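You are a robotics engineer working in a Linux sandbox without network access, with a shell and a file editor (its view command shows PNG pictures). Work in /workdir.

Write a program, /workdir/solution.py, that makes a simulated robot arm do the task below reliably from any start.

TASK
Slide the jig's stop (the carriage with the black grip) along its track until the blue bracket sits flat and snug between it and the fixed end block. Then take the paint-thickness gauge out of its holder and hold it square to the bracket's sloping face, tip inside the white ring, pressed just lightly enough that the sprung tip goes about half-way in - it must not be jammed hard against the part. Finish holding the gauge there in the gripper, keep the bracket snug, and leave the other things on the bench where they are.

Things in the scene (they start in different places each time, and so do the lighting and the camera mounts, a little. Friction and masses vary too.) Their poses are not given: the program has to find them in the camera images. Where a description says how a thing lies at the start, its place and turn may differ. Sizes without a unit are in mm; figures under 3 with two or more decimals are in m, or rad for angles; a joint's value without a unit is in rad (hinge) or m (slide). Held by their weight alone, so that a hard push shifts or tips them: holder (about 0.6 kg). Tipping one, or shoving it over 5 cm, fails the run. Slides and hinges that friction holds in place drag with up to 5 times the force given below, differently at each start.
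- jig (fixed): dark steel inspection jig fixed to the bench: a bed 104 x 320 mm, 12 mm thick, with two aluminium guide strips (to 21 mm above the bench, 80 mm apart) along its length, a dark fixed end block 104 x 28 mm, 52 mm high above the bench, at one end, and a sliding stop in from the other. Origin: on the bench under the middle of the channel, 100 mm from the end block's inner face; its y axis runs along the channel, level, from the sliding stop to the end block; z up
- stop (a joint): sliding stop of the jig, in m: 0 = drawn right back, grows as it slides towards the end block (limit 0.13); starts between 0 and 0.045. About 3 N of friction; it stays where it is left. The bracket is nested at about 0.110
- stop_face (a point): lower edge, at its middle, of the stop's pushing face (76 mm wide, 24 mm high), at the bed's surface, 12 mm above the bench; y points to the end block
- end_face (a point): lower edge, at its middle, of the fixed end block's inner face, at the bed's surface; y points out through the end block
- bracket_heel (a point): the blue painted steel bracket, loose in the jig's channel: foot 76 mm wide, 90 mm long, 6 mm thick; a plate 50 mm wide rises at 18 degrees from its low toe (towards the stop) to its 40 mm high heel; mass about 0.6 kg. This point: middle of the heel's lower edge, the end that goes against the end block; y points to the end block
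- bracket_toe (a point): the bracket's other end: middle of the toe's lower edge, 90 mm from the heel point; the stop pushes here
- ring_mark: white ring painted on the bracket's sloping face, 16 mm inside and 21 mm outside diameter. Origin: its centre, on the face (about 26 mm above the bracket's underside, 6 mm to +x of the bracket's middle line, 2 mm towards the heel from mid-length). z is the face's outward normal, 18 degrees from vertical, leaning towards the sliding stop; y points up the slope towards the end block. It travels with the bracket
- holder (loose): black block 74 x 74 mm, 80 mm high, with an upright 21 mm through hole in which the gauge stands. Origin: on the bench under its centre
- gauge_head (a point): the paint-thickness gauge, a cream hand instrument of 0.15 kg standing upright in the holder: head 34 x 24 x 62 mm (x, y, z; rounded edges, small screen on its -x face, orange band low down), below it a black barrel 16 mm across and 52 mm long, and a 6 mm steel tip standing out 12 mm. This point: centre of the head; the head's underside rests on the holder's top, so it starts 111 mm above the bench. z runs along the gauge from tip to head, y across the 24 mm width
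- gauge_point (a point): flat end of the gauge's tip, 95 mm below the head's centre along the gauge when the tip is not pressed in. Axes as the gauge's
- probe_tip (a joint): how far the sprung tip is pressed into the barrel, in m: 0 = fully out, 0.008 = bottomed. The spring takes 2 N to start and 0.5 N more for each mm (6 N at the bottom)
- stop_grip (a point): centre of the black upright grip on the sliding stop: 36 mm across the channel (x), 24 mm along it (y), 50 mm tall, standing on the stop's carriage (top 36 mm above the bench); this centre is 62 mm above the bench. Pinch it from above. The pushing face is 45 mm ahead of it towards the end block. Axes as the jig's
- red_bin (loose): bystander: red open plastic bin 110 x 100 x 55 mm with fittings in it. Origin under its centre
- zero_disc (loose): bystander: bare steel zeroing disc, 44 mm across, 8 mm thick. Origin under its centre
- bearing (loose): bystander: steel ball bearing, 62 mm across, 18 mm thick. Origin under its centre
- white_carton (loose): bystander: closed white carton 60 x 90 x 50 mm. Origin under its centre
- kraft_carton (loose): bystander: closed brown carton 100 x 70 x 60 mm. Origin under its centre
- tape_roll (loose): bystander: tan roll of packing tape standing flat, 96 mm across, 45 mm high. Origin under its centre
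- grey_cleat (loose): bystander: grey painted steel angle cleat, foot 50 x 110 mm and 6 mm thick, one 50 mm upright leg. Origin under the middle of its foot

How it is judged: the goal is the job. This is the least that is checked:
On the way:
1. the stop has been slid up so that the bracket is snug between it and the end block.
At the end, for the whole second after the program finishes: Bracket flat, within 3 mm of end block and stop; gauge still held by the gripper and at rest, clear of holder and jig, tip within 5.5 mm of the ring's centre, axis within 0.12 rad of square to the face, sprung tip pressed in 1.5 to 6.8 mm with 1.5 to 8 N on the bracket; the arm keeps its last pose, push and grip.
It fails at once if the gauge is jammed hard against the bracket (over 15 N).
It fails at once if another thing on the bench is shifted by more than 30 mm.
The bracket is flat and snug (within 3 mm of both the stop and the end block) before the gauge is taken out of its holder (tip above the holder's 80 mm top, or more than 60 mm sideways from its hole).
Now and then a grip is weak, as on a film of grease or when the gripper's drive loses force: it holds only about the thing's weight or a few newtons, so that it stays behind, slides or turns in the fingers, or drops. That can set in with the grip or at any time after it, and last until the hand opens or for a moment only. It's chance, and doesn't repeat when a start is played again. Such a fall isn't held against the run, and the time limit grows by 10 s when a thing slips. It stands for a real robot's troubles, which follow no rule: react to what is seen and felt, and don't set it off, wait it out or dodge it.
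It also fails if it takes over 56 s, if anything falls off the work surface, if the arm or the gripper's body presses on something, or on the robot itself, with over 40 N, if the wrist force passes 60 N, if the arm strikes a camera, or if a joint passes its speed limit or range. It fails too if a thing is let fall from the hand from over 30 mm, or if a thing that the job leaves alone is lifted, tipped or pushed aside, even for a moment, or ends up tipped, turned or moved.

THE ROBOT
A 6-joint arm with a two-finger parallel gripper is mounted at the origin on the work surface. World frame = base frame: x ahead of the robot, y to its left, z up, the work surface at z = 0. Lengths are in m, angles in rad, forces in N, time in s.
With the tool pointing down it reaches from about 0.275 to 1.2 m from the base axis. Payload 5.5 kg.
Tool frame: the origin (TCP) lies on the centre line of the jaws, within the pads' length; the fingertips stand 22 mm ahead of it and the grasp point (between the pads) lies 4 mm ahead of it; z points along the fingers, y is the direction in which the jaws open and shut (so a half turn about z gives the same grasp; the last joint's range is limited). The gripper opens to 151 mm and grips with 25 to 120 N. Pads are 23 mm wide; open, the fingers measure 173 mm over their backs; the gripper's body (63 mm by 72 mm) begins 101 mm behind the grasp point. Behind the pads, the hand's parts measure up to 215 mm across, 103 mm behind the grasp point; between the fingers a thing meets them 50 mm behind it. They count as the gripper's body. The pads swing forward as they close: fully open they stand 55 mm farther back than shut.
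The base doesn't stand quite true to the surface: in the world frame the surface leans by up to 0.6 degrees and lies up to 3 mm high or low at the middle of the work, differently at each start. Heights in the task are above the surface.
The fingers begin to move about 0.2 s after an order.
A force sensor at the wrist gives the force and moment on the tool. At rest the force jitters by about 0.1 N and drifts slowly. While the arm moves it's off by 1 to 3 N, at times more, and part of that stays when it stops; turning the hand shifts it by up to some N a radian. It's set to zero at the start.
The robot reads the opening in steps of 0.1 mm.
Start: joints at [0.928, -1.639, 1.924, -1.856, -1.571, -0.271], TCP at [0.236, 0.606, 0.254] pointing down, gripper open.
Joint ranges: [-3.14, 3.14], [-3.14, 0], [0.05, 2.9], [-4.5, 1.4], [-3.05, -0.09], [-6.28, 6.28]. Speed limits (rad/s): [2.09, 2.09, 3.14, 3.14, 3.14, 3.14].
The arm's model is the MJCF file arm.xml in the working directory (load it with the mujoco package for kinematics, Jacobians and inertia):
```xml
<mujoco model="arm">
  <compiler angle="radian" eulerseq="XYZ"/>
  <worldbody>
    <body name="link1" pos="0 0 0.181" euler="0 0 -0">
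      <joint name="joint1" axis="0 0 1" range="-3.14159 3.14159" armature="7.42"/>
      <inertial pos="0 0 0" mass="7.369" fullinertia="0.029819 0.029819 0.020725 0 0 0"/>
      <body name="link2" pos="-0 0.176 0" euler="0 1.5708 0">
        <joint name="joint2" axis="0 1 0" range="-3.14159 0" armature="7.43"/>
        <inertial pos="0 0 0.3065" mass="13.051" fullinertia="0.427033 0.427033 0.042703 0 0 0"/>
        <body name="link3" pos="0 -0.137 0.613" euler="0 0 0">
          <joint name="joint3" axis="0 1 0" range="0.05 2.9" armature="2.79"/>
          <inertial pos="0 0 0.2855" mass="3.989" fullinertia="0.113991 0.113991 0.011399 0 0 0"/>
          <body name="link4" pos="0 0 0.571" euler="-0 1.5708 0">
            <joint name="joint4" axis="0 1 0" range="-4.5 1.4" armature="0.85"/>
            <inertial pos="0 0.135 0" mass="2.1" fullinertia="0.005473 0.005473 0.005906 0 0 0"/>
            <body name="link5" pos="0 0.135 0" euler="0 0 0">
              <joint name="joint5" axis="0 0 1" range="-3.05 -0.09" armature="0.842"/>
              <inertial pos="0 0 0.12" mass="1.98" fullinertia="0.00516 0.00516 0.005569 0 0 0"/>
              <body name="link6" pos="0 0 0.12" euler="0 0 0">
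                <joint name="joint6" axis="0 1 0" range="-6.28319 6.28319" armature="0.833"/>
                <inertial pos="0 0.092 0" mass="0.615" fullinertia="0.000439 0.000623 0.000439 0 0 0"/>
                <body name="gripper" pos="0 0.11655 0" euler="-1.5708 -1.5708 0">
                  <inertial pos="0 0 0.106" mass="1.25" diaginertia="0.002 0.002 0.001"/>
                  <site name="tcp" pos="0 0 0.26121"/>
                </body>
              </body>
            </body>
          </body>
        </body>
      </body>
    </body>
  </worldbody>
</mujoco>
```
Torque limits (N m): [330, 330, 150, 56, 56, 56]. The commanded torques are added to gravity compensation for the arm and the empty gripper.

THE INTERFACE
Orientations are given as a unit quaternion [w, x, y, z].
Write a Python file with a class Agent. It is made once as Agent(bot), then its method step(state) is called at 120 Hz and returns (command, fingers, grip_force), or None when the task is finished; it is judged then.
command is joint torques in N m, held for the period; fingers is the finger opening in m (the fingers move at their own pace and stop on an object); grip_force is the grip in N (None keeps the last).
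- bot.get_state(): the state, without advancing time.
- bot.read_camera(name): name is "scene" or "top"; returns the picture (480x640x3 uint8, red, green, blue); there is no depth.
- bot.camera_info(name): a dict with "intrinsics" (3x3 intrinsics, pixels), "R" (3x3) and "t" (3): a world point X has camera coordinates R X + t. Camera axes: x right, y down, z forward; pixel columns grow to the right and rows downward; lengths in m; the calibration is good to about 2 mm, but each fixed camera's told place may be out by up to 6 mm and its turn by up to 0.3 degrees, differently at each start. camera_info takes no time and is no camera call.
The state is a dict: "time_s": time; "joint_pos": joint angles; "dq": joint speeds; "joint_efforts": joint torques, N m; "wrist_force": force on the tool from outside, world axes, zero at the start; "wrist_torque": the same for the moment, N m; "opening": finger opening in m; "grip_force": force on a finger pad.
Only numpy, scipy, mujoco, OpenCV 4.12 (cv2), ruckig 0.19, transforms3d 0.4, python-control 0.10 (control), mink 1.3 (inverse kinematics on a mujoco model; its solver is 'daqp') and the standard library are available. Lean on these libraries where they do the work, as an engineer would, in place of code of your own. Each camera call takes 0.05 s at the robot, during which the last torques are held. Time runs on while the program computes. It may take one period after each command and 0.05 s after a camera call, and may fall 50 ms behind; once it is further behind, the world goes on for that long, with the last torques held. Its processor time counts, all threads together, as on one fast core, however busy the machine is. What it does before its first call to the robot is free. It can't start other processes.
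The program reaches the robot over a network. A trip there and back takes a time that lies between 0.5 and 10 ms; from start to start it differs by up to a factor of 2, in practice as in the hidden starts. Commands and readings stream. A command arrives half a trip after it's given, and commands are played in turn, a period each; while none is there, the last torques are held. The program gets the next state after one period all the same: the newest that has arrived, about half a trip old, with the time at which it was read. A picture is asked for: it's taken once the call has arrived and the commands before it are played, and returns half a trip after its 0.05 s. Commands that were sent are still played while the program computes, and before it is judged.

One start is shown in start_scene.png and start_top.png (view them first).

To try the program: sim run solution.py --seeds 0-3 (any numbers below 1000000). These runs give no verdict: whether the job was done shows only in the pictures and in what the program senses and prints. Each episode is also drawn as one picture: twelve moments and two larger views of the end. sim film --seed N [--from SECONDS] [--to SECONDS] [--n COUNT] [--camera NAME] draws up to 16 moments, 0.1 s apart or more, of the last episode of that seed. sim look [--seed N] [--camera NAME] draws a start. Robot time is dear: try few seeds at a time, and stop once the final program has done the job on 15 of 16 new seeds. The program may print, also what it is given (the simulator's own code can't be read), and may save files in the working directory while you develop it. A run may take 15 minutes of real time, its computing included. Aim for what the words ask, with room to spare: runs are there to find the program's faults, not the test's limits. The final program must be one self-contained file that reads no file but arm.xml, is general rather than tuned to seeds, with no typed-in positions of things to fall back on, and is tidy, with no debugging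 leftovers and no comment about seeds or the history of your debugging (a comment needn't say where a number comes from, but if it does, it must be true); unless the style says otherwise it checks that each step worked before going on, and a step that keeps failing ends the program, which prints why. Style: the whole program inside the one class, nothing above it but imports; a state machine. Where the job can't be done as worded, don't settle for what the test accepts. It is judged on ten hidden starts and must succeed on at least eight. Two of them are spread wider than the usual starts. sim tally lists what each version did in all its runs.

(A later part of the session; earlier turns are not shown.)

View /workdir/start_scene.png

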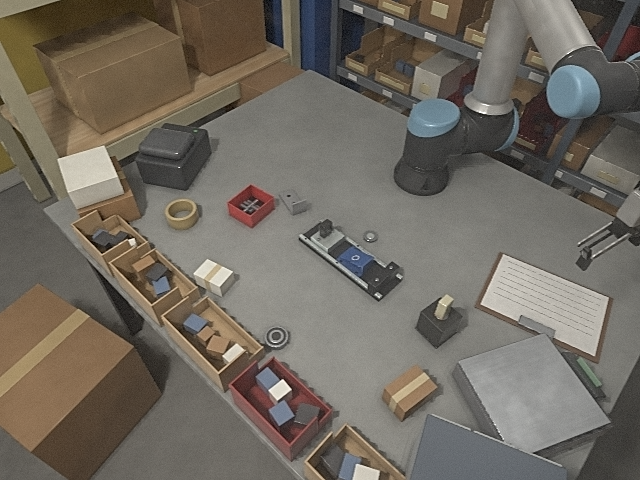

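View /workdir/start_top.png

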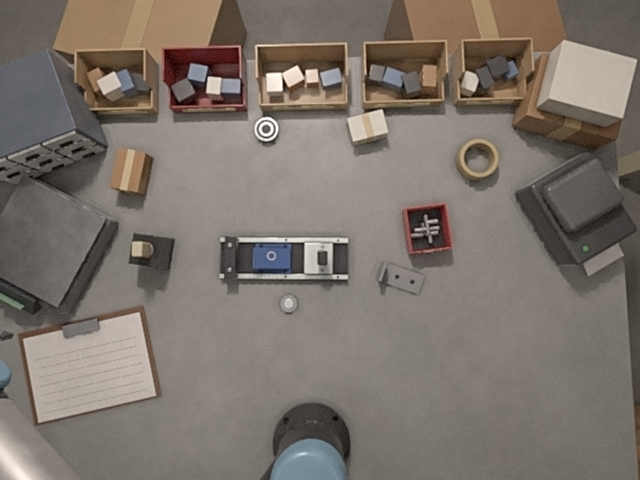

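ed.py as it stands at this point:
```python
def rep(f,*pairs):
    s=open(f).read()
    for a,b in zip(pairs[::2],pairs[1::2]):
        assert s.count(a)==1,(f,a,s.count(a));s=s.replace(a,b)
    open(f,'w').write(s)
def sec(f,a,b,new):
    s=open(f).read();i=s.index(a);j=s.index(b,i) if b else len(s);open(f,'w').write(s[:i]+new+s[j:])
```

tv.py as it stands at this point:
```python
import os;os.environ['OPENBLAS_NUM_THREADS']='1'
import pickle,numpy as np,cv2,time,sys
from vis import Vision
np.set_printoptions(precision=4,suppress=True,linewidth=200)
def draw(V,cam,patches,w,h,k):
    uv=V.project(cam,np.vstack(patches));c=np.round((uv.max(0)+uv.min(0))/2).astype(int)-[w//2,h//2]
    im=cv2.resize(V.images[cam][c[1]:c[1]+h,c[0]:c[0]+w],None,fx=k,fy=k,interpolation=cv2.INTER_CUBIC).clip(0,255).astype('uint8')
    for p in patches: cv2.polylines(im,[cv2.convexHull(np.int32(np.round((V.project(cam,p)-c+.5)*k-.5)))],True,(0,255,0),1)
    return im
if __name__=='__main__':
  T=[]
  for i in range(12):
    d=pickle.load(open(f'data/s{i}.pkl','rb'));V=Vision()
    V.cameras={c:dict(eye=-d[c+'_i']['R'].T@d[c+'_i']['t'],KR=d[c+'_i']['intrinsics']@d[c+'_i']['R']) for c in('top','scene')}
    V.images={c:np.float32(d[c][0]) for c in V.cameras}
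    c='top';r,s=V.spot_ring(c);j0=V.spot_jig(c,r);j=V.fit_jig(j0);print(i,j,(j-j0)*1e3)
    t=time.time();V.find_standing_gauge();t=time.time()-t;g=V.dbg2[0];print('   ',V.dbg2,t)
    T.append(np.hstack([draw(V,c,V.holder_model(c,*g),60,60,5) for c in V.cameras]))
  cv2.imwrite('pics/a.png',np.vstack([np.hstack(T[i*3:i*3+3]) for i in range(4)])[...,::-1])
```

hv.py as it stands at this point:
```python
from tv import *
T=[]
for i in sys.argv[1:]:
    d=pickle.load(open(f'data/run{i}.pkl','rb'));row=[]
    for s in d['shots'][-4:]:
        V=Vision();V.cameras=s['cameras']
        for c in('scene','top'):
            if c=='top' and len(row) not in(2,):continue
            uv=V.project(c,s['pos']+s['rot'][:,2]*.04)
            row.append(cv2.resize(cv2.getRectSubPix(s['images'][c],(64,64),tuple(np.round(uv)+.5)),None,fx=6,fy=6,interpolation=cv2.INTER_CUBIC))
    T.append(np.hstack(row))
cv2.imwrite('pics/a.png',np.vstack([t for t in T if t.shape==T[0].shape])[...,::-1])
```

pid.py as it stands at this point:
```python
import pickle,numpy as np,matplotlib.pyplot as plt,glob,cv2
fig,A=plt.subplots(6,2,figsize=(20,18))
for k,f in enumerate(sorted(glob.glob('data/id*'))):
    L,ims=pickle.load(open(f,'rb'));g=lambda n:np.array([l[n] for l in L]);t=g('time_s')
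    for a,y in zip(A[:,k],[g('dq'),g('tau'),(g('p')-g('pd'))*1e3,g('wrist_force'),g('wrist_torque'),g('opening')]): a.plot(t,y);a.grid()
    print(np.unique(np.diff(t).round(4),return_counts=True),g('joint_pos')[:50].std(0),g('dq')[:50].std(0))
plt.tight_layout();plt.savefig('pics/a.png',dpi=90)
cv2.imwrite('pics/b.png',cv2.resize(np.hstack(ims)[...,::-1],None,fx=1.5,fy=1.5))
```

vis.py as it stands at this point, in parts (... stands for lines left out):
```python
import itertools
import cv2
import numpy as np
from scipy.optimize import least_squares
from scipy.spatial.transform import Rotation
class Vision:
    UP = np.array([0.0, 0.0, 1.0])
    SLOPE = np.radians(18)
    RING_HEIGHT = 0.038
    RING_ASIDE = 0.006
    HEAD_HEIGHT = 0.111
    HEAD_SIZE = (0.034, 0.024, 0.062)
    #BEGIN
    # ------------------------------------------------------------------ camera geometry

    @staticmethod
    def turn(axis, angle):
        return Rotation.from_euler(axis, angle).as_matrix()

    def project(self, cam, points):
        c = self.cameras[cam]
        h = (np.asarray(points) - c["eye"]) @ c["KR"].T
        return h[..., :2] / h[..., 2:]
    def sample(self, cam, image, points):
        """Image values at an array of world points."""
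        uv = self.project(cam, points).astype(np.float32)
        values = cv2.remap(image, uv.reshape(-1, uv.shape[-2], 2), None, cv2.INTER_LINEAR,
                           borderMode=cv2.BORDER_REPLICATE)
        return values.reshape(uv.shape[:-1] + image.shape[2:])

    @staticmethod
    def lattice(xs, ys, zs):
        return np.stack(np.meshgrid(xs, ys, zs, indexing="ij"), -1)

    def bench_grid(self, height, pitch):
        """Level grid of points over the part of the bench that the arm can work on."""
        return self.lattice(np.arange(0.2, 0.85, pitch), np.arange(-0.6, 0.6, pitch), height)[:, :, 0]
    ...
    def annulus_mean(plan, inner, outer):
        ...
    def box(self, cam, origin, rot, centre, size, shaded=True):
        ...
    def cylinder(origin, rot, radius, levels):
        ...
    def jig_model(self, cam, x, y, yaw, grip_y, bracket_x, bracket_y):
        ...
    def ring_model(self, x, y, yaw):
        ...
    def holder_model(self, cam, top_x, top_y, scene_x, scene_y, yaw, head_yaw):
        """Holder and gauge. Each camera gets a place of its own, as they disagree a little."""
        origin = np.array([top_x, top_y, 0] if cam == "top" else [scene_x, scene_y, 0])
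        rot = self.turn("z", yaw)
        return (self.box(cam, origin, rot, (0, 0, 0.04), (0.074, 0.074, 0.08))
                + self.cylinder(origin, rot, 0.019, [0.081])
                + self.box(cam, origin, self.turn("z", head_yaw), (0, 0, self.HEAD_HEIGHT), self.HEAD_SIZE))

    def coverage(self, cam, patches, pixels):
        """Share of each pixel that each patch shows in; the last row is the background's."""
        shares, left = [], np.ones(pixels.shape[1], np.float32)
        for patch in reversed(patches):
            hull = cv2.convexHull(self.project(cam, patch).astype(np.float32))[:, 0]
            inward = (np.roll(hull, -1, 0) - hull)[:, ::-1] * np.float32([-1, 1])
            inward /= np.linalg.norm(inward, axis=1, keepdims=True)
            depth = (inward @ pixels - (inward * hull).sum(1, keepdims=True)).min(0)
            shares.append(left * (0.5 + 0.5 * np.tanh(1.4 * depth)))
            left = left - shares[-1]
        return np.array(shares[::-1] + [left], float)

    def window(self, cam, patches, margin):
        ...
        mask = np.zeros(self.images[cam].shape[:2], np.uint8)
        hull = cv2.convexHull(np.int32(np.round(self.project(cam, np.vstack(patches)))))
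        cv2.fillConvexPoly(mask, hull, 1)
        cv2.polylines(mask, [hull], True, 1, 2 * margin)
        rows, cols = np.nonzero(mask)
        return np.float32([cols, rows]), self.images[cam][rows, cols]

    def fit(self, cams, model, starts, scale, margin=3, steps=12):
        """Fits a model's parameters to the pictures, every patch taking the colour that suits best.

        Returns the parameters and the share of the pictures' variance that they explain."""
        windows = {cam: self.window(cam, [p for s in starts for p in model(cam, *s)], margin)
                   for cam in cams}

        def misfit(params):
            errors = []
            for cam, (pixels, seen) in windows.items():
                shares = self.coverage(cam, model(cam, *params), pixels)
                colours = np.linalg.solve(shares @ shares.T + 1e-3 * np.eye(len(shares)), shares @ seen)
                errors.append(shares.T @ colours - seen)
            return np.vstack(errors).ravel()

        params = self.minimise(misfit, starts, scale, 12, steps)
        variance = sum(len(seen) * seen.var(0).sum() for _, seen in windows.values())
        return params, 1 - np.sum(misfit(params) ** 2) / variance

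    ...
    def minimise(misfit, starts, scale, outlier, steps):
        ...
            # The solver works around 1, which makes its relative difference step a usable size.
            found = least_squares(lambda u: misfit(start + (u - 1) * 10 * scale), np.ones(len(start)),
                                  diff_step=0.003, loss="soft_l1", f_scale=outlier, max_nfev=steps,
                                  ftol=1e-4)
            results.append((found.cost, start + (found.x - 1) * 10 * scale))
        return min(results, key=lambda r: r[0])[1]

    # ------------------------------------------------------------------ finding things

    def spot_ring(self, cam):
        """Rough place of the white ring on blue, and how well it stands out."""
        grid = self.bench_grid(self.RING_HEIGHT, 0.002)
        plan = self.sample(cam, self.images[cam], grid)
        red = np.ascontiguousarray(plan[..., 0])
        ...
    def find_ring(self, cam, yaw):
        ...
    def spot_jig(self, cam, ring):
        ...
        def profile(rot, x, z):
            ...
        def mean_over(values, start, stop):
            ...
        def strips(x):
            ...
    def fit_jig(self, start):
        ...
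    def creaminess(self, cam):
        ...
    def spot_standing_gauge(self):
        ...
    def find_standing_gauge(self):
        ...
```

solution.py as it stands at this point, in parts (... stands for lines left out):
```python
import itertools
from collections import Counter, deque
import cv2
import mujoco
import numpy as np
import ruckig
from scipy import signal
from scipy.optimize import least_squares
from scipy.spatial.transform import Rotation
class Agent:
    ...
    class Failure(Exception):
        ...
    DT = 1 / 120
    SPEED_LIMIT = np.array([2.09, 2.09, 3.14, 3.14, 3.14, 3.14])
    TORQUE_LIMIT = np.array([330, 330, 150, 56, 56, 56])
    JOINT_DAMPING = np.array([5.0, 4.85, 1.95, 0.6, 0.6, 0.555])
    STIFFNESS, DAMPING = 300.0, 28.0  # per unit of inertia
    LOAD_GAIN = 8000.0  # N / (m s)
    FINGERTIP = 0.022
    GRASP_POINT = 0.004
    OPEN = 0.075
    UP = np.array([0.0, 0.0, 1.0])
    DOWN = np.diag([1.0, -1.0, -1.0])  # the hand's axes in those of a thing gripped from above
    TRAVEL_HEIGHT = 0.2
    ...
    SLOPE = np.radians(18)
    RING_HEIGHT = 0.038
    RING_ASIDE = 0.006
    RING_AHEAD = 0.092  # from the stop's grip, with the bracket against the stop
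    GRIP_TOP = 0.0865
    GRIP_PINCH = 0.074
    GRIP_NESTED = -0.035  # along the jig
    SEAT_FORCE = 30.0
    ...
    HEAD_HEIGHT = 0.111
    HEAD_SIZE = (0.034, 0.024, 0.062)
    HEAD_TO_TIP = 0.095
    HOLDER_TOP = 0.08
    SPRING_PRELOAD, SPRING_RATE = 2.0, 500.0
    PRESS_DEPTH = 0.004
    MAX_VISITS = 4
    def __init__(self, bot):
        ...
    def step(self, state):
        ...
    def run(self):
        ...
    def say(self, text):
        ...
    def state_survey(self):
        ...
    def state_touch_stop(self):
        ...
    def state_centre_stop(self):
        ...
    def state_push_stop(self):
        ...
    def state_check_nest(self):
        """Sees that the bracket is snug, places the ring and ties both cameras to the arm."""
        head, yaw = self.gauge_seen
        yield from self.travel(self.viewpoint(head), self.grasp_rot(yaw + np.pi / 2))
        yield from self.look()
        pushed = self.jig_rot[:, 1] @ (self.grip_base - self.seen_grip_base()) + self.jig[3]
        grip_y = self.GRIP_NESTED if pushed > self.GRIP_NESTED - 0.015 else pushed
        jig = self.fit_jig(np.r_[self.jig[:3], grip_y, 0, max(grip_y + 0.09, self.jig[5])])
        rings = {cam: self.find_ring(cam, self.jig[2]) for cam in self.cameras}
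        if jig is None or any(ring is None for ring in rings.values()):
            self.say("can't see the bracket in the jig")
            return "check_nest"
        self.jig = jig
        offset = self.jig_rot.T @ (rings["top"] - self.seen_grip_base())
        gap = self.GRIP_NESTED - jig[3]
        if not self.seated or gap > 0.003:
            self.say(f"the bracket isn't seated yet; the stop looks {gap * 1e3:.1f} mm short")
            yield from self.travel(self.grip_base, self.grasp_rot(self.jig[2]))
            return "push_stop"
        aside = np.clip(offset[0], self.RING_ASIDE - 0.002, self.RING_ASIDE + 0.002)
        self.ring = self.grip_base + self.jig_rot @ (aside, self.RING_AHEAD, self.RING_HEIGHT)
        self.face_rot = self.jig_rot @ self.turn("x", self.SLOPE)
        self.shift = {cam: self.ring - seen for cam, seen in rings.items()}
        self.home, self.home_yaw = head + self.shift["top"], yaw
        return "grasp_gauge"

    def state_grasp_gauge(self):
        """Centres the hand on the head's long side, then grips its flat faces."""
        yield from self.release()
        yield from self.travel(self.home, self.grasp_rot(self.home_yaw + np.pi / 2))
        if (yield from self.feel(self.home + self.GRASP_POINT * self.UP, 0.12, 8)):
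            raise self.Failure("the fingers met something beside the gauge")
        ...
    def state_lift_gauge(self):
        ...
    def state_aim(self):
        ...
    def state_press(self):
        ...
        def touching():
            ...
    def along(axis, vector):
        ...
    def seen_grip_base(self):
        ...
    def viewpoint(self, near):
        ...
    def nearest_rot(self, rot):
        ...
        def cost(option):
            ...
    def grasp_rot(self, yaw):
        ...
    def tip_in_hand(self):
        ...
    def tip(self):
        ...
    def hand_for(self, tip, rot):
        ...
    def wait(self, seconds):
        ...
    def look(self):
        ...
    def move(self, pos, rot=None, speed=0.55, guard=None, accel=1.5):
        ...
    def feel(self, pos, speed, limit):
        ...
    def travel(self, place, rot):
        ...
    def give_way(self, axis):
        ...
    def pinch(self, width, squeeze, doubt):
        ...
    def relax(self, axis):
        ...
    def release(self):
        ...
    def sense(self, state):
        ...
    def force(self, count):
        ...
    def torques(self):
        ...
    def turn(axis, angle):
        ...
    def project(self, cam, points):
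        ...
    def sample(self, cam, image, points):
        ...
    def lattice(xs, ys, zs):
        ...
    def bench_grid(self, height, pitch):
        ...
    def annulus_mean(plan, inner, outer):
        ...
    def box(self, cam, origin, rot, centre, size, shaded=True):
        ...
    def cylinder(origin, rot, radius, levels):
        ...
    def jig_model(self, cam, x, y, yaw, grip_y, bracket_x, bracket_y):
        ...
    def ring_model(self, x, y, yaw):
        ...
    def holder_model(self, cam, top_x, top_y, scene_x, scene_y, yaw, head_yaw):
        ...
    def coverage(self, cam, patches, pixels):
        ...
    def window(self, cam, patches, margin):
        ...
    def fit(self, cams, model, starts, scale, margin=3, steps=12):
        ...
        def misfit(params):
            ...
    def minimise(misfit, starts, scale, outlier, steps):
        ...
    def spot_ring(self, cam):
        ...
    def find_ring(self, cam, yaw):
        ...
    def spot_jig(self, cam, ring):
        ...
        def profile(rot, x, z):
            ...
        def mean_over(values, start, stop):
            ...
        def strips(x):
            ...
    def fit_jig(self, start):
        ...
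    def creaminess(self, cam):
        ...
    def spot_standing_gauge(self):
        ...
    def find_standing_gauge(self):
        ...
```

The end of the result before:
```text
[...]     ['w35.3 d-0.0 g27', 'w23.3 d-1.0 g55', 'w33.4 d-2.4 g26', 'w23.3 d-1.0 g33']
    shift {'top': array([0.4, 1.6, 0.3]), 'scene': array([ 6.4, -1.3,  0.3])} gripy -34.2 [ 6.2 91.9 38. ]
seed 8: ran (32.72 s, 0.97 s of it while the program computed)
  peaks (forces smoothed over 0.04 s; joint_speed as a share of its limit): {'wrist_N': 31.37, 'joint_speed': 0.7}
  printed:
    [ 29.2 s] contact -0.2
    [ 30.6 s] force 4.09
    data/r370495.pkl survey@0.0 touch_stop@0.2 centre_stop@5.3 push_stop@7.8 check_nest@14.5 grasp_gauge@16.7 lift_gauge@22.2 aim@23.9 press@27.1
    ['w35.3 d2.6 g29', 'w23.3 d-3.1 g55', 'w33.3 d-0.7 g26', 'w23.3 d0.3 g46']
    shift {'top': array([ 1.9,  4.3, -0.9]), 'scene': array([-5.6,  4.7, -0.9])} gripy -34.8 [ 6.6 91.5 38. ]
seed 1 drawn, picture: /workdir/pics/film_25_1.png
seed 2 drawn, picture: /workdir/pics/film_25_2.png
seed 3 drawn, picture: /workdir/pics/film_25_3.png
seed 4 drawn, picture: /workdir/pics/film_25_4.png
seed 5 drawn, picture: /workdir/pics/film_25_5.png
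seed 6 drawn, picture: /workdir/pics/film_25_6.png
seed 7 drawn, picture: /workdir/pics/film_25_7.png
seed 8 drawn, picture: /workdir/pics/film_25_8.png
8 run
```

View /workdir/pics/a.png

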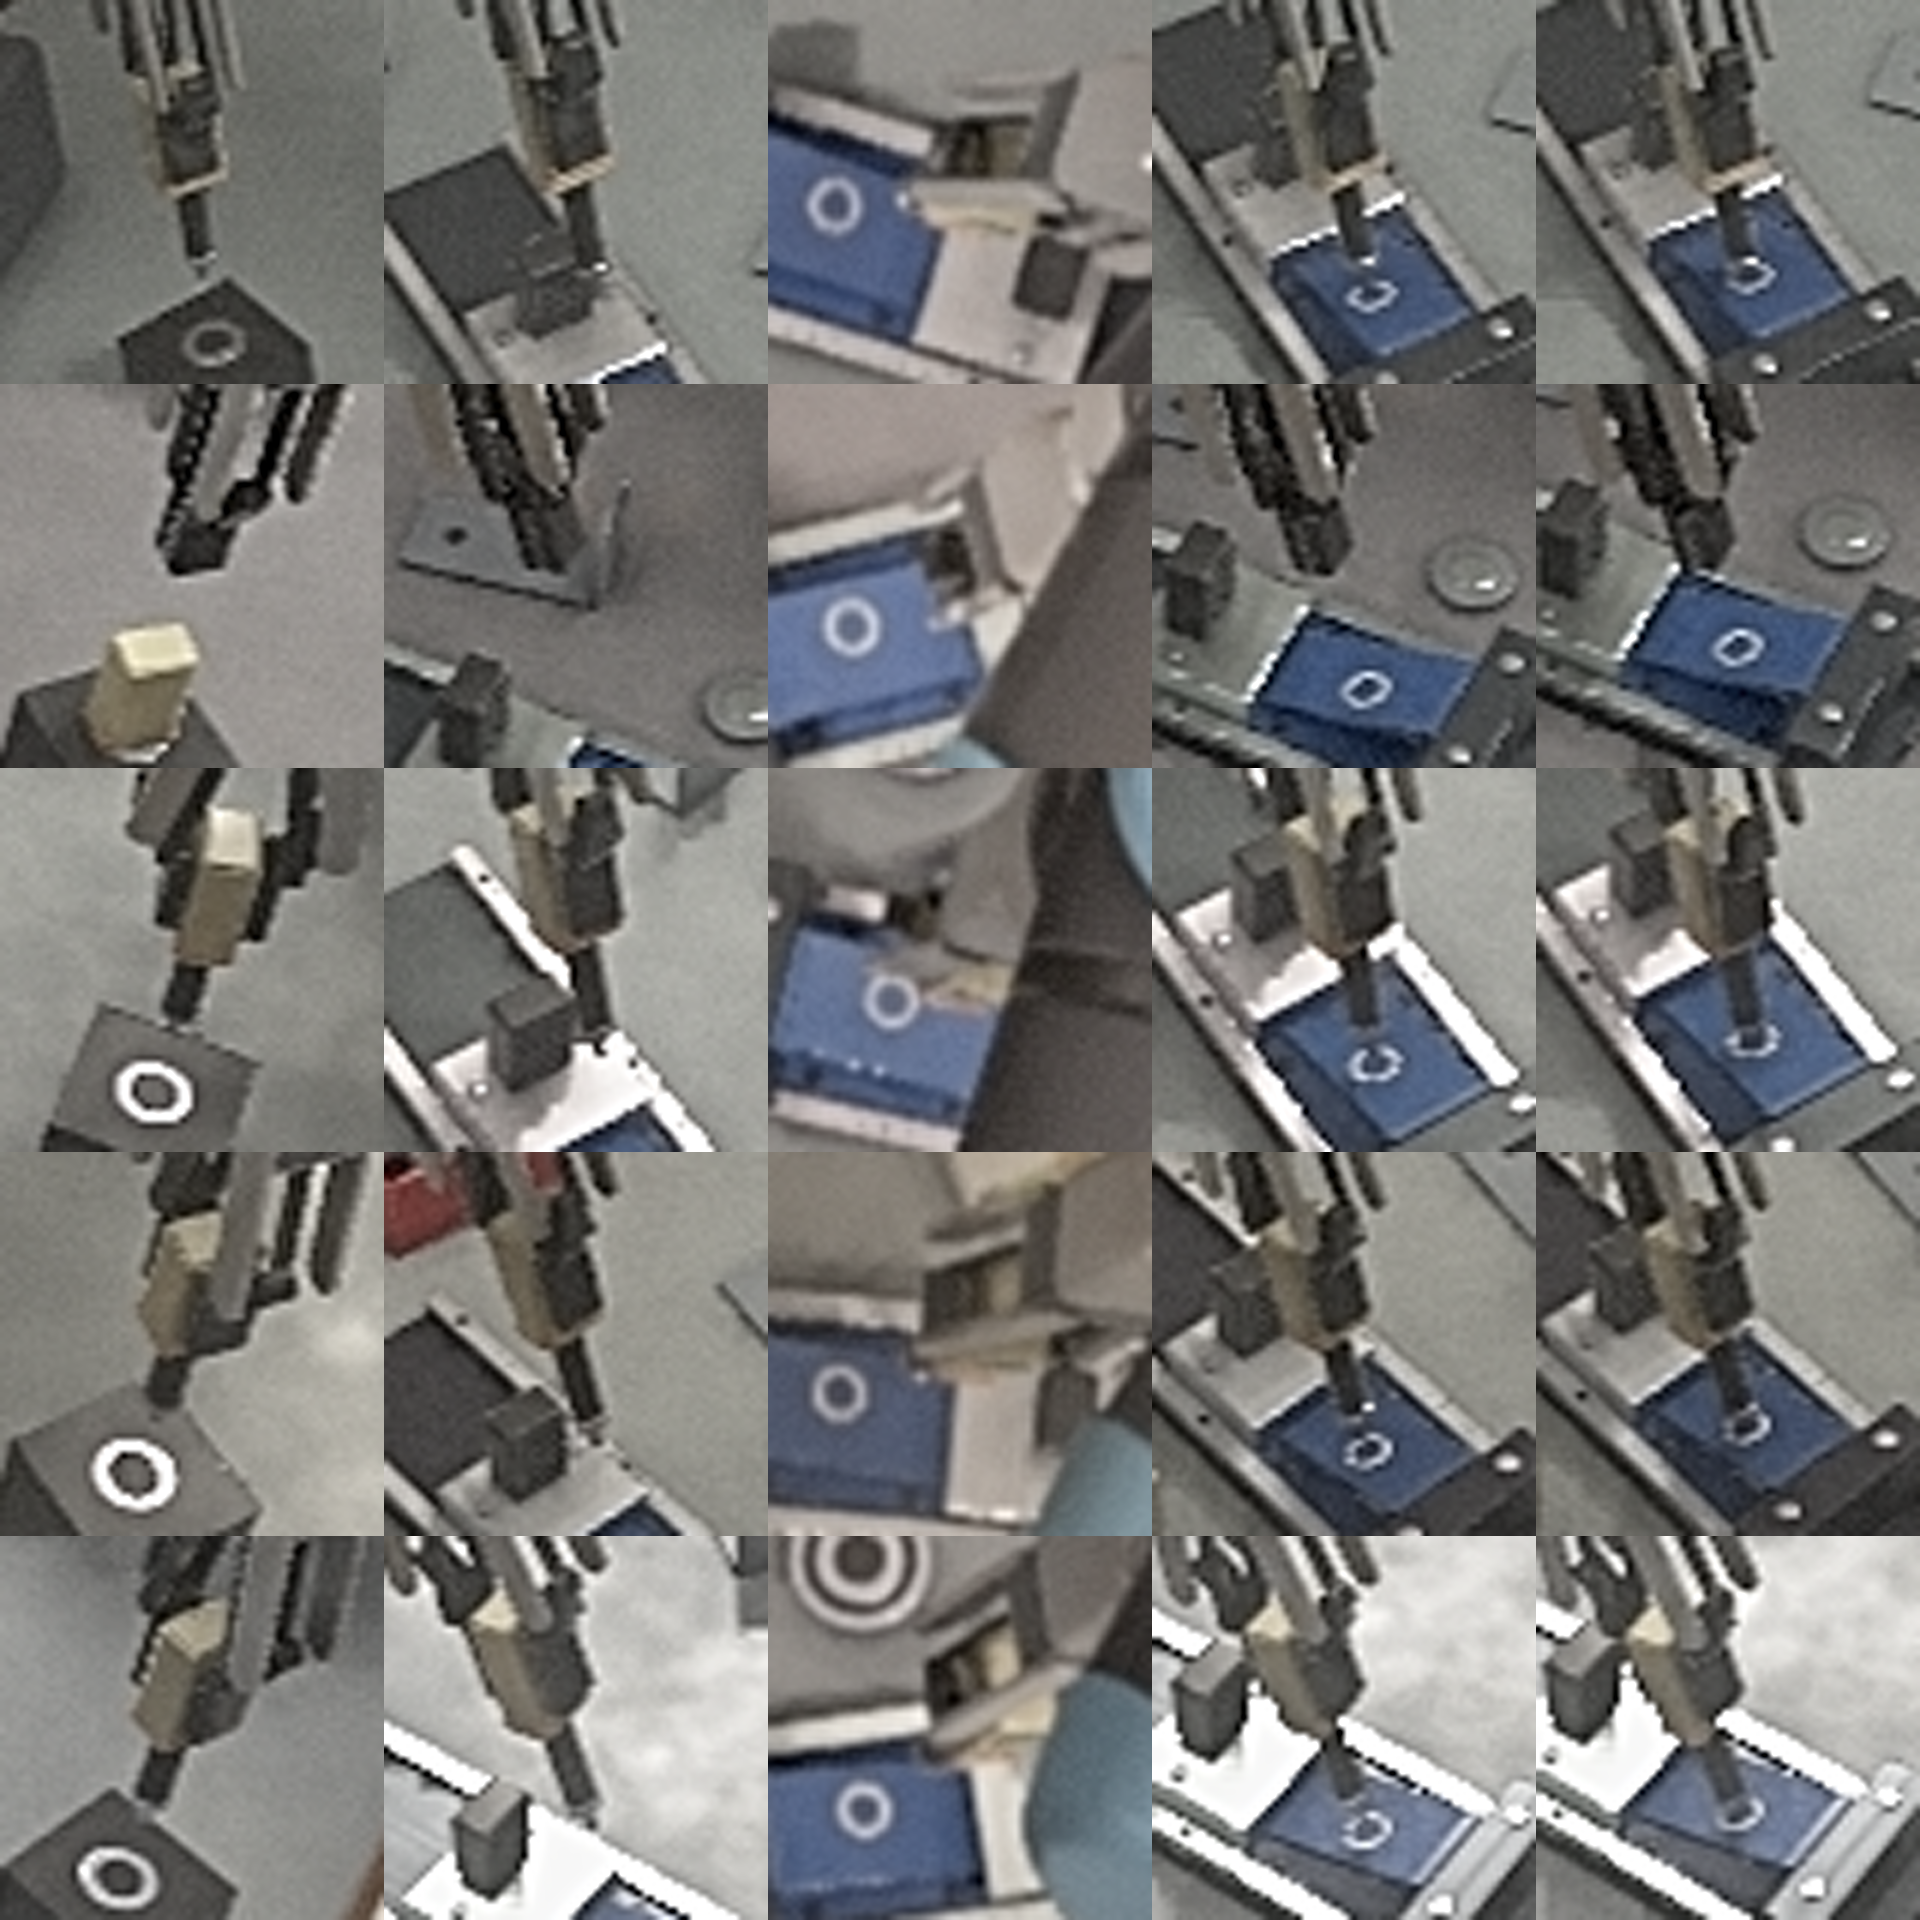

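```bash
cd /workdir; cat > pg.py <<'E'
import pickle,sys,numpy as np,matplotlib.pyplot as plt
S=sys.argv[1:];fig,A=plt.subplots(len(S),3,figsize=(22,3*len(S)),squeeze=False)
for i,a in zip(S,A):
    d=pickle.load(open(f'data/run{i}.pkl','rb'));L=d['L'];t0=[t for n,t in d['marks'] if n=='grasp_gauge'][0];L=L[L[:,0]>t0+2];t=L[:,0]
    a[0].plot(t,L[:,14]);a[0].plot(t,L[:,13]*1e3);a[0].plot(t,L[:,3]*300);a[0].set_ylabel(i);a[1].plot(t,L[:,7:10],lw=.7);a[2].plot(t,L[:,10:13]);a[2].plot(t,(L[:,1:4]-L[:,4:7])*1e3,lw=.5)
    for x in a:x.grid()
plt.tight_layout();plt.savefig('pics/a.png',dpi=85)
E
python pg.py 1 4 7 8 5
```

View /workdir/pics/a.png

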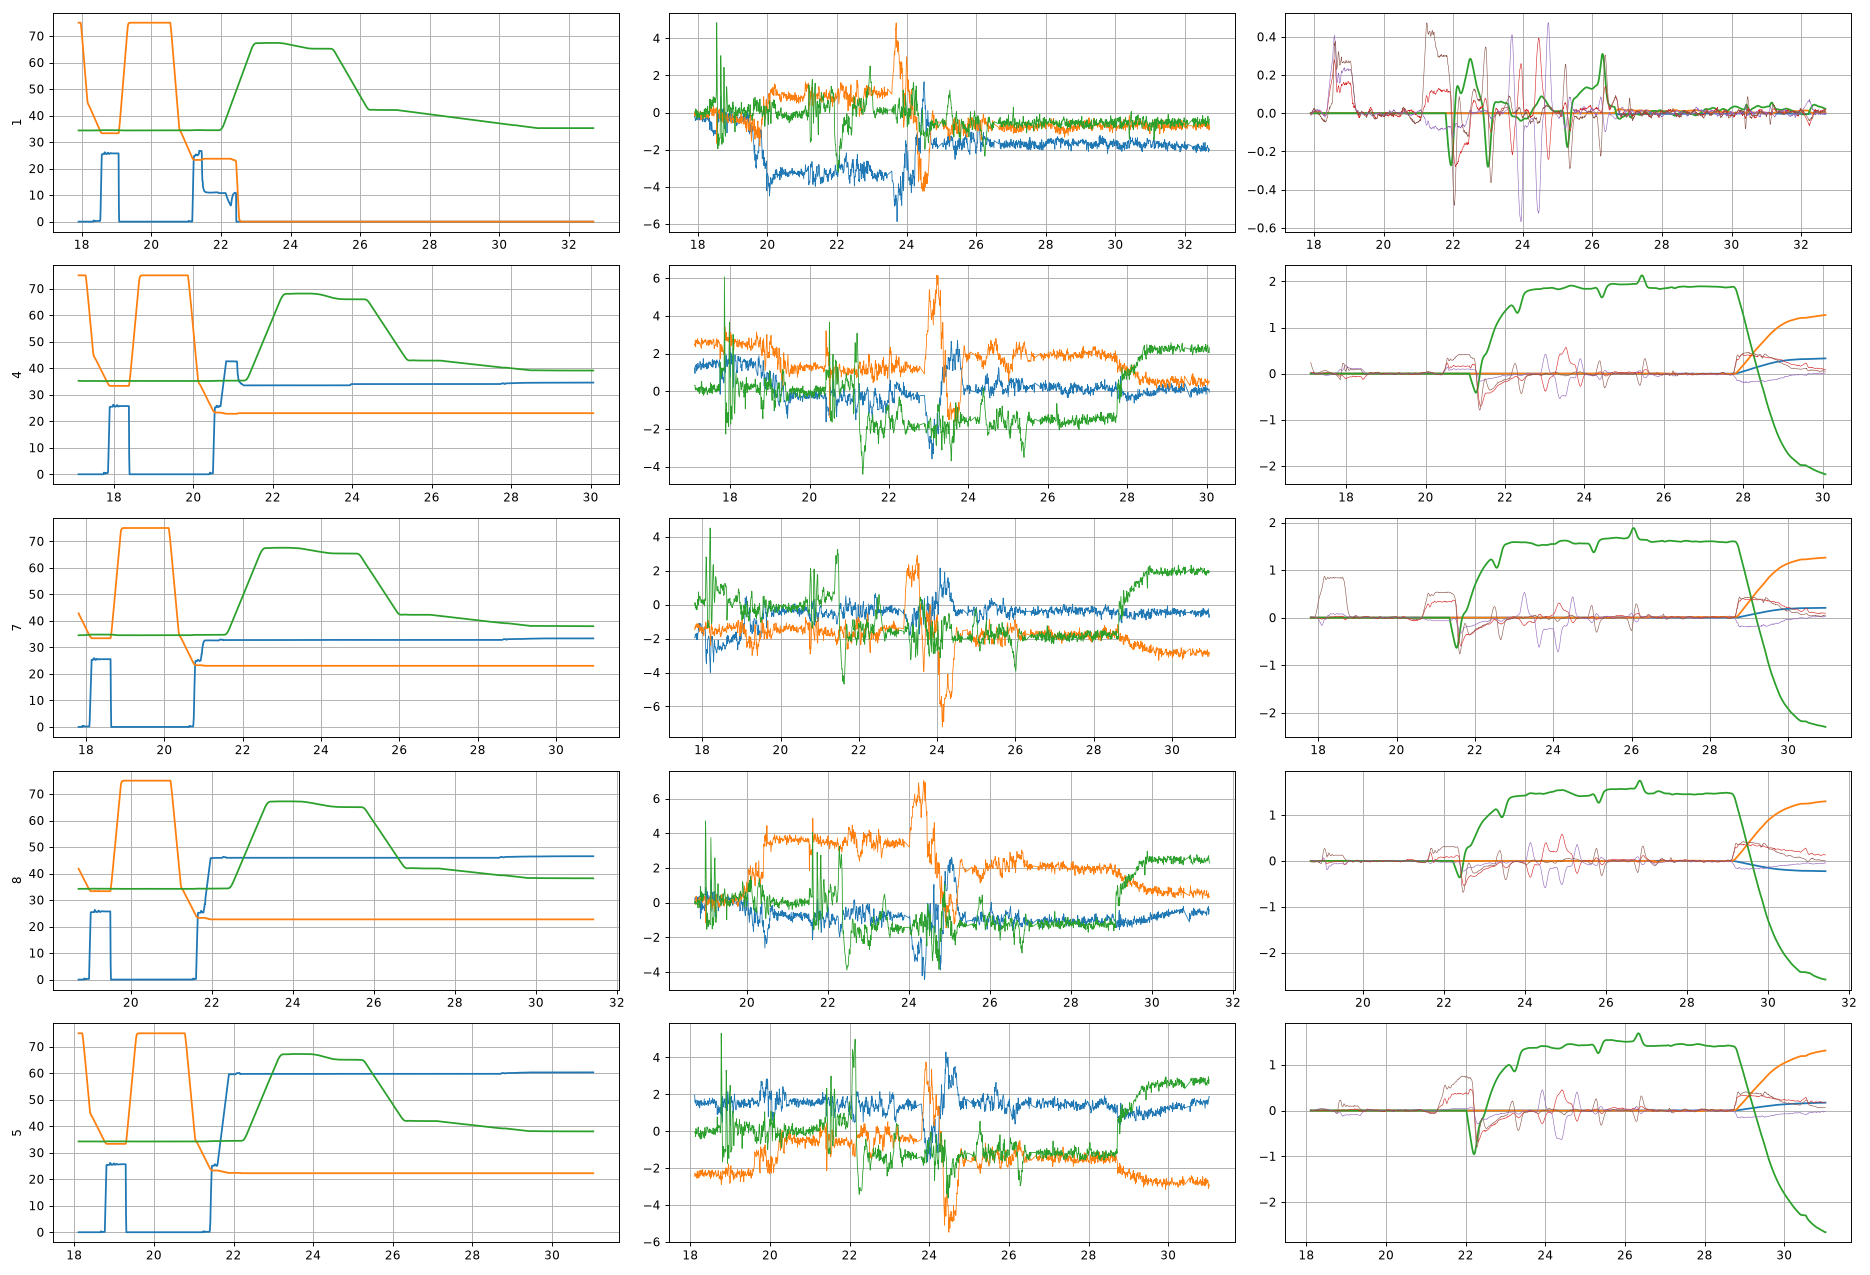

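```bash
cd /workdir; python - <<'E'
from ed import *
sec('vis.py','    def fit(self','    @staticmethod\n    def minimise','''    def matcher(self, model, windows, backdrops=None):
        """The function that gives a model's pixel errors, every patch taking the colour that suits
        best. Behind the model lies a plain colour, or an earlier picture under any light."""
        behind = {cam: backdrops[cam][tuple(np.int32(pixels[::-1]))]
                  for cam, (pixels, _) in windows.items() if backdrops}

        def misfit(params):
            errors = []
            for cam, (pixels, seen) in windows.items():
                shares = self.coverage(cam, model(cam, *params), pixels)
                solver = np.linalg.inv(shares @ shares.T + 1e-3 * np.eye(len(shares)))
                error = seen - shares.T @ (solver @ (shares @ seen))
                if behind:
                    texture = shares[-1][:, None] * behind[cam]
                    texture -= shares.T @ (solver @ (shares @ texture))
                    error -= texture * np.sum(texture * error) / (np.sum(texture ** 2) + 1)
                errors.append(error)
            return np.vstack(errors).ravel()
        return misfit

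    def fit(self, cams, model, starts, scale, margin=3, steps=12, backdrops=None):
        """Fits a model to the pictures. Returns its parameters and the share of variance explained."""
        windows = {cam: self.window(cam, [p for s in starts for p in model(cam, *s)], margin)
                   for cam in cams}
        misfit = self.matcher(model, windows, backdrops)
        params = self.minimise(misfit, starts, scale, steps)
        variance = sum(len(seen) * seen.var(0).sum() for _, seen in windows.values())
        return params, 1 - np.sum(misfit(params) ** 2) / variance

''')
sec('vis.py','    @staticmethod\n    def minimise','    # ------------------------------------------------------------------ finding','''    def mismatch(self, errors):
        """Size of the pixel errors, with little weight on glints and shadows."""
        return np.mean(np.hypot(errors / self.OUTLIER, 1) - 1)

    def minimise(self, misfit, starts, scale, steps):
        """Best of the robust least-squares fits from the three most promising starts."""
        results = []
        for start in sorted(np.array(starts, float), key=lambda s: self.mismatch(misfit(s)))[:3]:
            # The solver works around 1, which makes its relative difference step a usable size.
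            found = least_squares(lambda u: misfit(start + (u - 1) * 10 * scale), np.ones(len(start)),
                                  diff_step=0.003, loss="soft_l1", f_scale=self.OUTLIER,
                                  max_nfev=steps, ftol=1e-4)
            results.append((found.cost, start + (found.x - 1) * 10 * scale))
        return min(results, key=lambda r: r[0])[1]

''')
rep('vis.py','    #BEGIN','    OUTLIER=12;HEAD_TO_TIP=.095;GRASP_POINT=.004\n    #BEGIN',
'    def coverage','''    def gauge_model(self, cam, head, rot):
        return (self.cylinder(head, rot, 0.008, [-0.083, -0.031])
                + self.box(cam, head, rot, 0, self.HEAD_SIZE))

    def slipped(self, aside, out, pitch):
        """The gauge's pose in the hand after a slip between the pads."""
        pads, turn = np.array([0, 0, self.GRASP_POINT]), self.turn("y", pitch)
        return pads + turn @ (self.held_at - pads) + (aside, 0, out), turn @ self.held_rot

    def hand_model(self, cam, *slip):
        """The gauge between the fingers."""
        at, rot = self.slipped(*slip)
        hand = self.pos - self.shift[cam]
        near = np.sign(self.rot[:, 1] @ (self.cameras[cam]["eye"] - hand))
        far_finger, near_finger = (
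            self.box(cam, hand, self.rot, (0, side * (self.state["opening"] / 2 + 0.005), -0.004),
                     (0.023, 0.010, 0.05), False) for side in (-near, near))
        return far_finger + self.gauge_model(cam, hand + self.rot @ at, self.rot @ rot) + near_finger

    def coverage''',
'    #END','''
    def find_slip(self):
        """How the gauge has slipped in the hand, as the scene camera sees it (see slipped).

        Also returns the mismatch with that slip as a share of the mismatch without."""
        axis = -self.held_rot[:, 2]
        starts = [np.r_[(self.turn("y", pitch) @ axis * slide)[::2], pitch]
                  for pitch in np.linspace(-0.6, 0.6, 11) for slide in np.linspace(-0.012, 0.036, 5)]
        pixels, seen = self.window("scene", [self.hand_model("scene", *s)[k]
                                             for s in starts[::2] for k in (1, 2)], 3)
        # The fingers' linkage isn't in the model, so only what lies ahead of it is compared.
        knuckle, ahead = self.project("scene", self.pos - self.shift["scene"]
                                      + np.outer([-0.012, 0], self.rot[:, 2]))
        keep = (ahead - knuckle) @ (pixels - knuckle[:, None]) > 0
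        misfit = self.matcher(self.hand_model, {"scene": (pixels[:, keep], seen[keep])}, self.backdrops)
        slip = self.minimise(misfit, starts, np.array([0.002, 0.002, 0.03]), 10)
        return slip, self.mismatch(misfit(slip)) / self.mismatch(misfit(np.zeros(3)))
    #END''')
E
cat > th.py <<'E'
from tv import *
np.set_printoptions(precision=1)
T=[]
for i in sys.argv[1:]:
    d=pickle.load(open(f'data/run{i}.pkl','rb'));row=[]
    for s in d['shots'][-3:]:
        V=Vision();V.__dict__.update(s);V.images={c:np.float32(x) for c,x in s['images'].items()}
        V.backdrops={c:np.float32(x) for c,x in d['shots'][1]['images'].items()}
        t=time.time();sl,q=V.find_slip();t=time.time()-t;a,r=V.slipped(*sl)
        print(i,s['name'],sl*1e3,'tip',(a-.095*r[:,2]-[0,0,.099])*1e3,round(q,2),round(t,2))
        row.append(draw(V,'scene',V.hand_model('scene',*sl),50,60,6))
    T.append(np.hstack(row))
cv2.imwrite('pics/a.png',np.hstack([np.vstack(T[:4]),np.vstack(T[4:])])[...,::-1])
E
python th.py 0 2 3 4 5 6 7 8
```

View /workdir/pics/a.png

```text
0 aim [ -4.7   0.5 135.3] tip [ 8.1  0.  -0.3] 0.76 0.2
0 aim [ -5.3  -0.  137.4] tip [ 7.7  0.  -0.9] 0.88 0.16
0 press [ -5.    1.2 139. ] tip [8.1 0.  0.3] 0.88 0.12
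2 aim [ 1.3  0.5 21. ] tip [3.3 0.  0.4] 0.87 0.18
2 aim [ 11.   14.8 139.2] tip [24.1  0.  13.9] 0.86 0.16
2 press [ 10.8   4.5 136. ] tip [23.7  0.   3.6] 0.78 0.18
3 aim [-1.  -0.2 23.2] tip [ 1.2  0.  -0.2] 0.99 0.18
3 aim [-0.7 -1.  15. ] tip [ 0.7  0.  -1. ] 0.99 0.1
3 press [-0.9 -0.5 26.3] tip [ 1.6  0.  -0.6] 0.99 0.09
4 aim [ 0.8 -3.8  8.7] tip [ 1.6  0.  -3.8] 0.86 0.12
4 aim [  2.4  -5.8 -21.3] tip [ 0.4  0.  -5.8] 0.8 0.13
4 press [ 2.1 -5.3 -8.8] tip [ 1.3  0.  -5.3] 0.9 0.11
5 aim [ 0.9 -6.5 20. ] tip [ 2.8  0.  -6.5] 0.96 0.11
5 aim [ 1.2 -7.5 11.5] tip [ 2.3  0.  -7.5] 0.96 0.12
5 press [ 0.7 -6.1 35.9] tip [ 4.2  0.  -6.2] 0.97 0.09
6 aim [  2.6  -6.2 -20.5] tip [ 0.7  0.  -6.2] 0.82 0.12
6 aim [  3.6  -6.8 -40.4] tip [-0.3  0.  -6.9] 0.87 0.12
6 press [  2.4  -4.8 -13.9] tip [ 1.1  0.  -4.8] 0.92 0.09
7 aim [-2.  -6.6 38.7] tip [ 1.7  0.  -6.6] 0.79 0.18
7 aim [  0.1  -7.1 -25.9] tip [-2.3  0.  -7.1] 0.87 0.1
7 press [  -25.6    29.6 -1000. ] tip [-105.5    0.   -14. ] 0.78 0.11
8 aim [-0.2 -2.9 10. ] tip [ 0.8  0.  -2.9] 0.92 0.13
8 aim [-0.  -6.8 24.6] tip [ 2.3  0.  -6.8] 0.84 0.12
8 press [-0.3 -4.2 21. ] tip [ 1.7  0.  -4.2] 0.91 0.11
```

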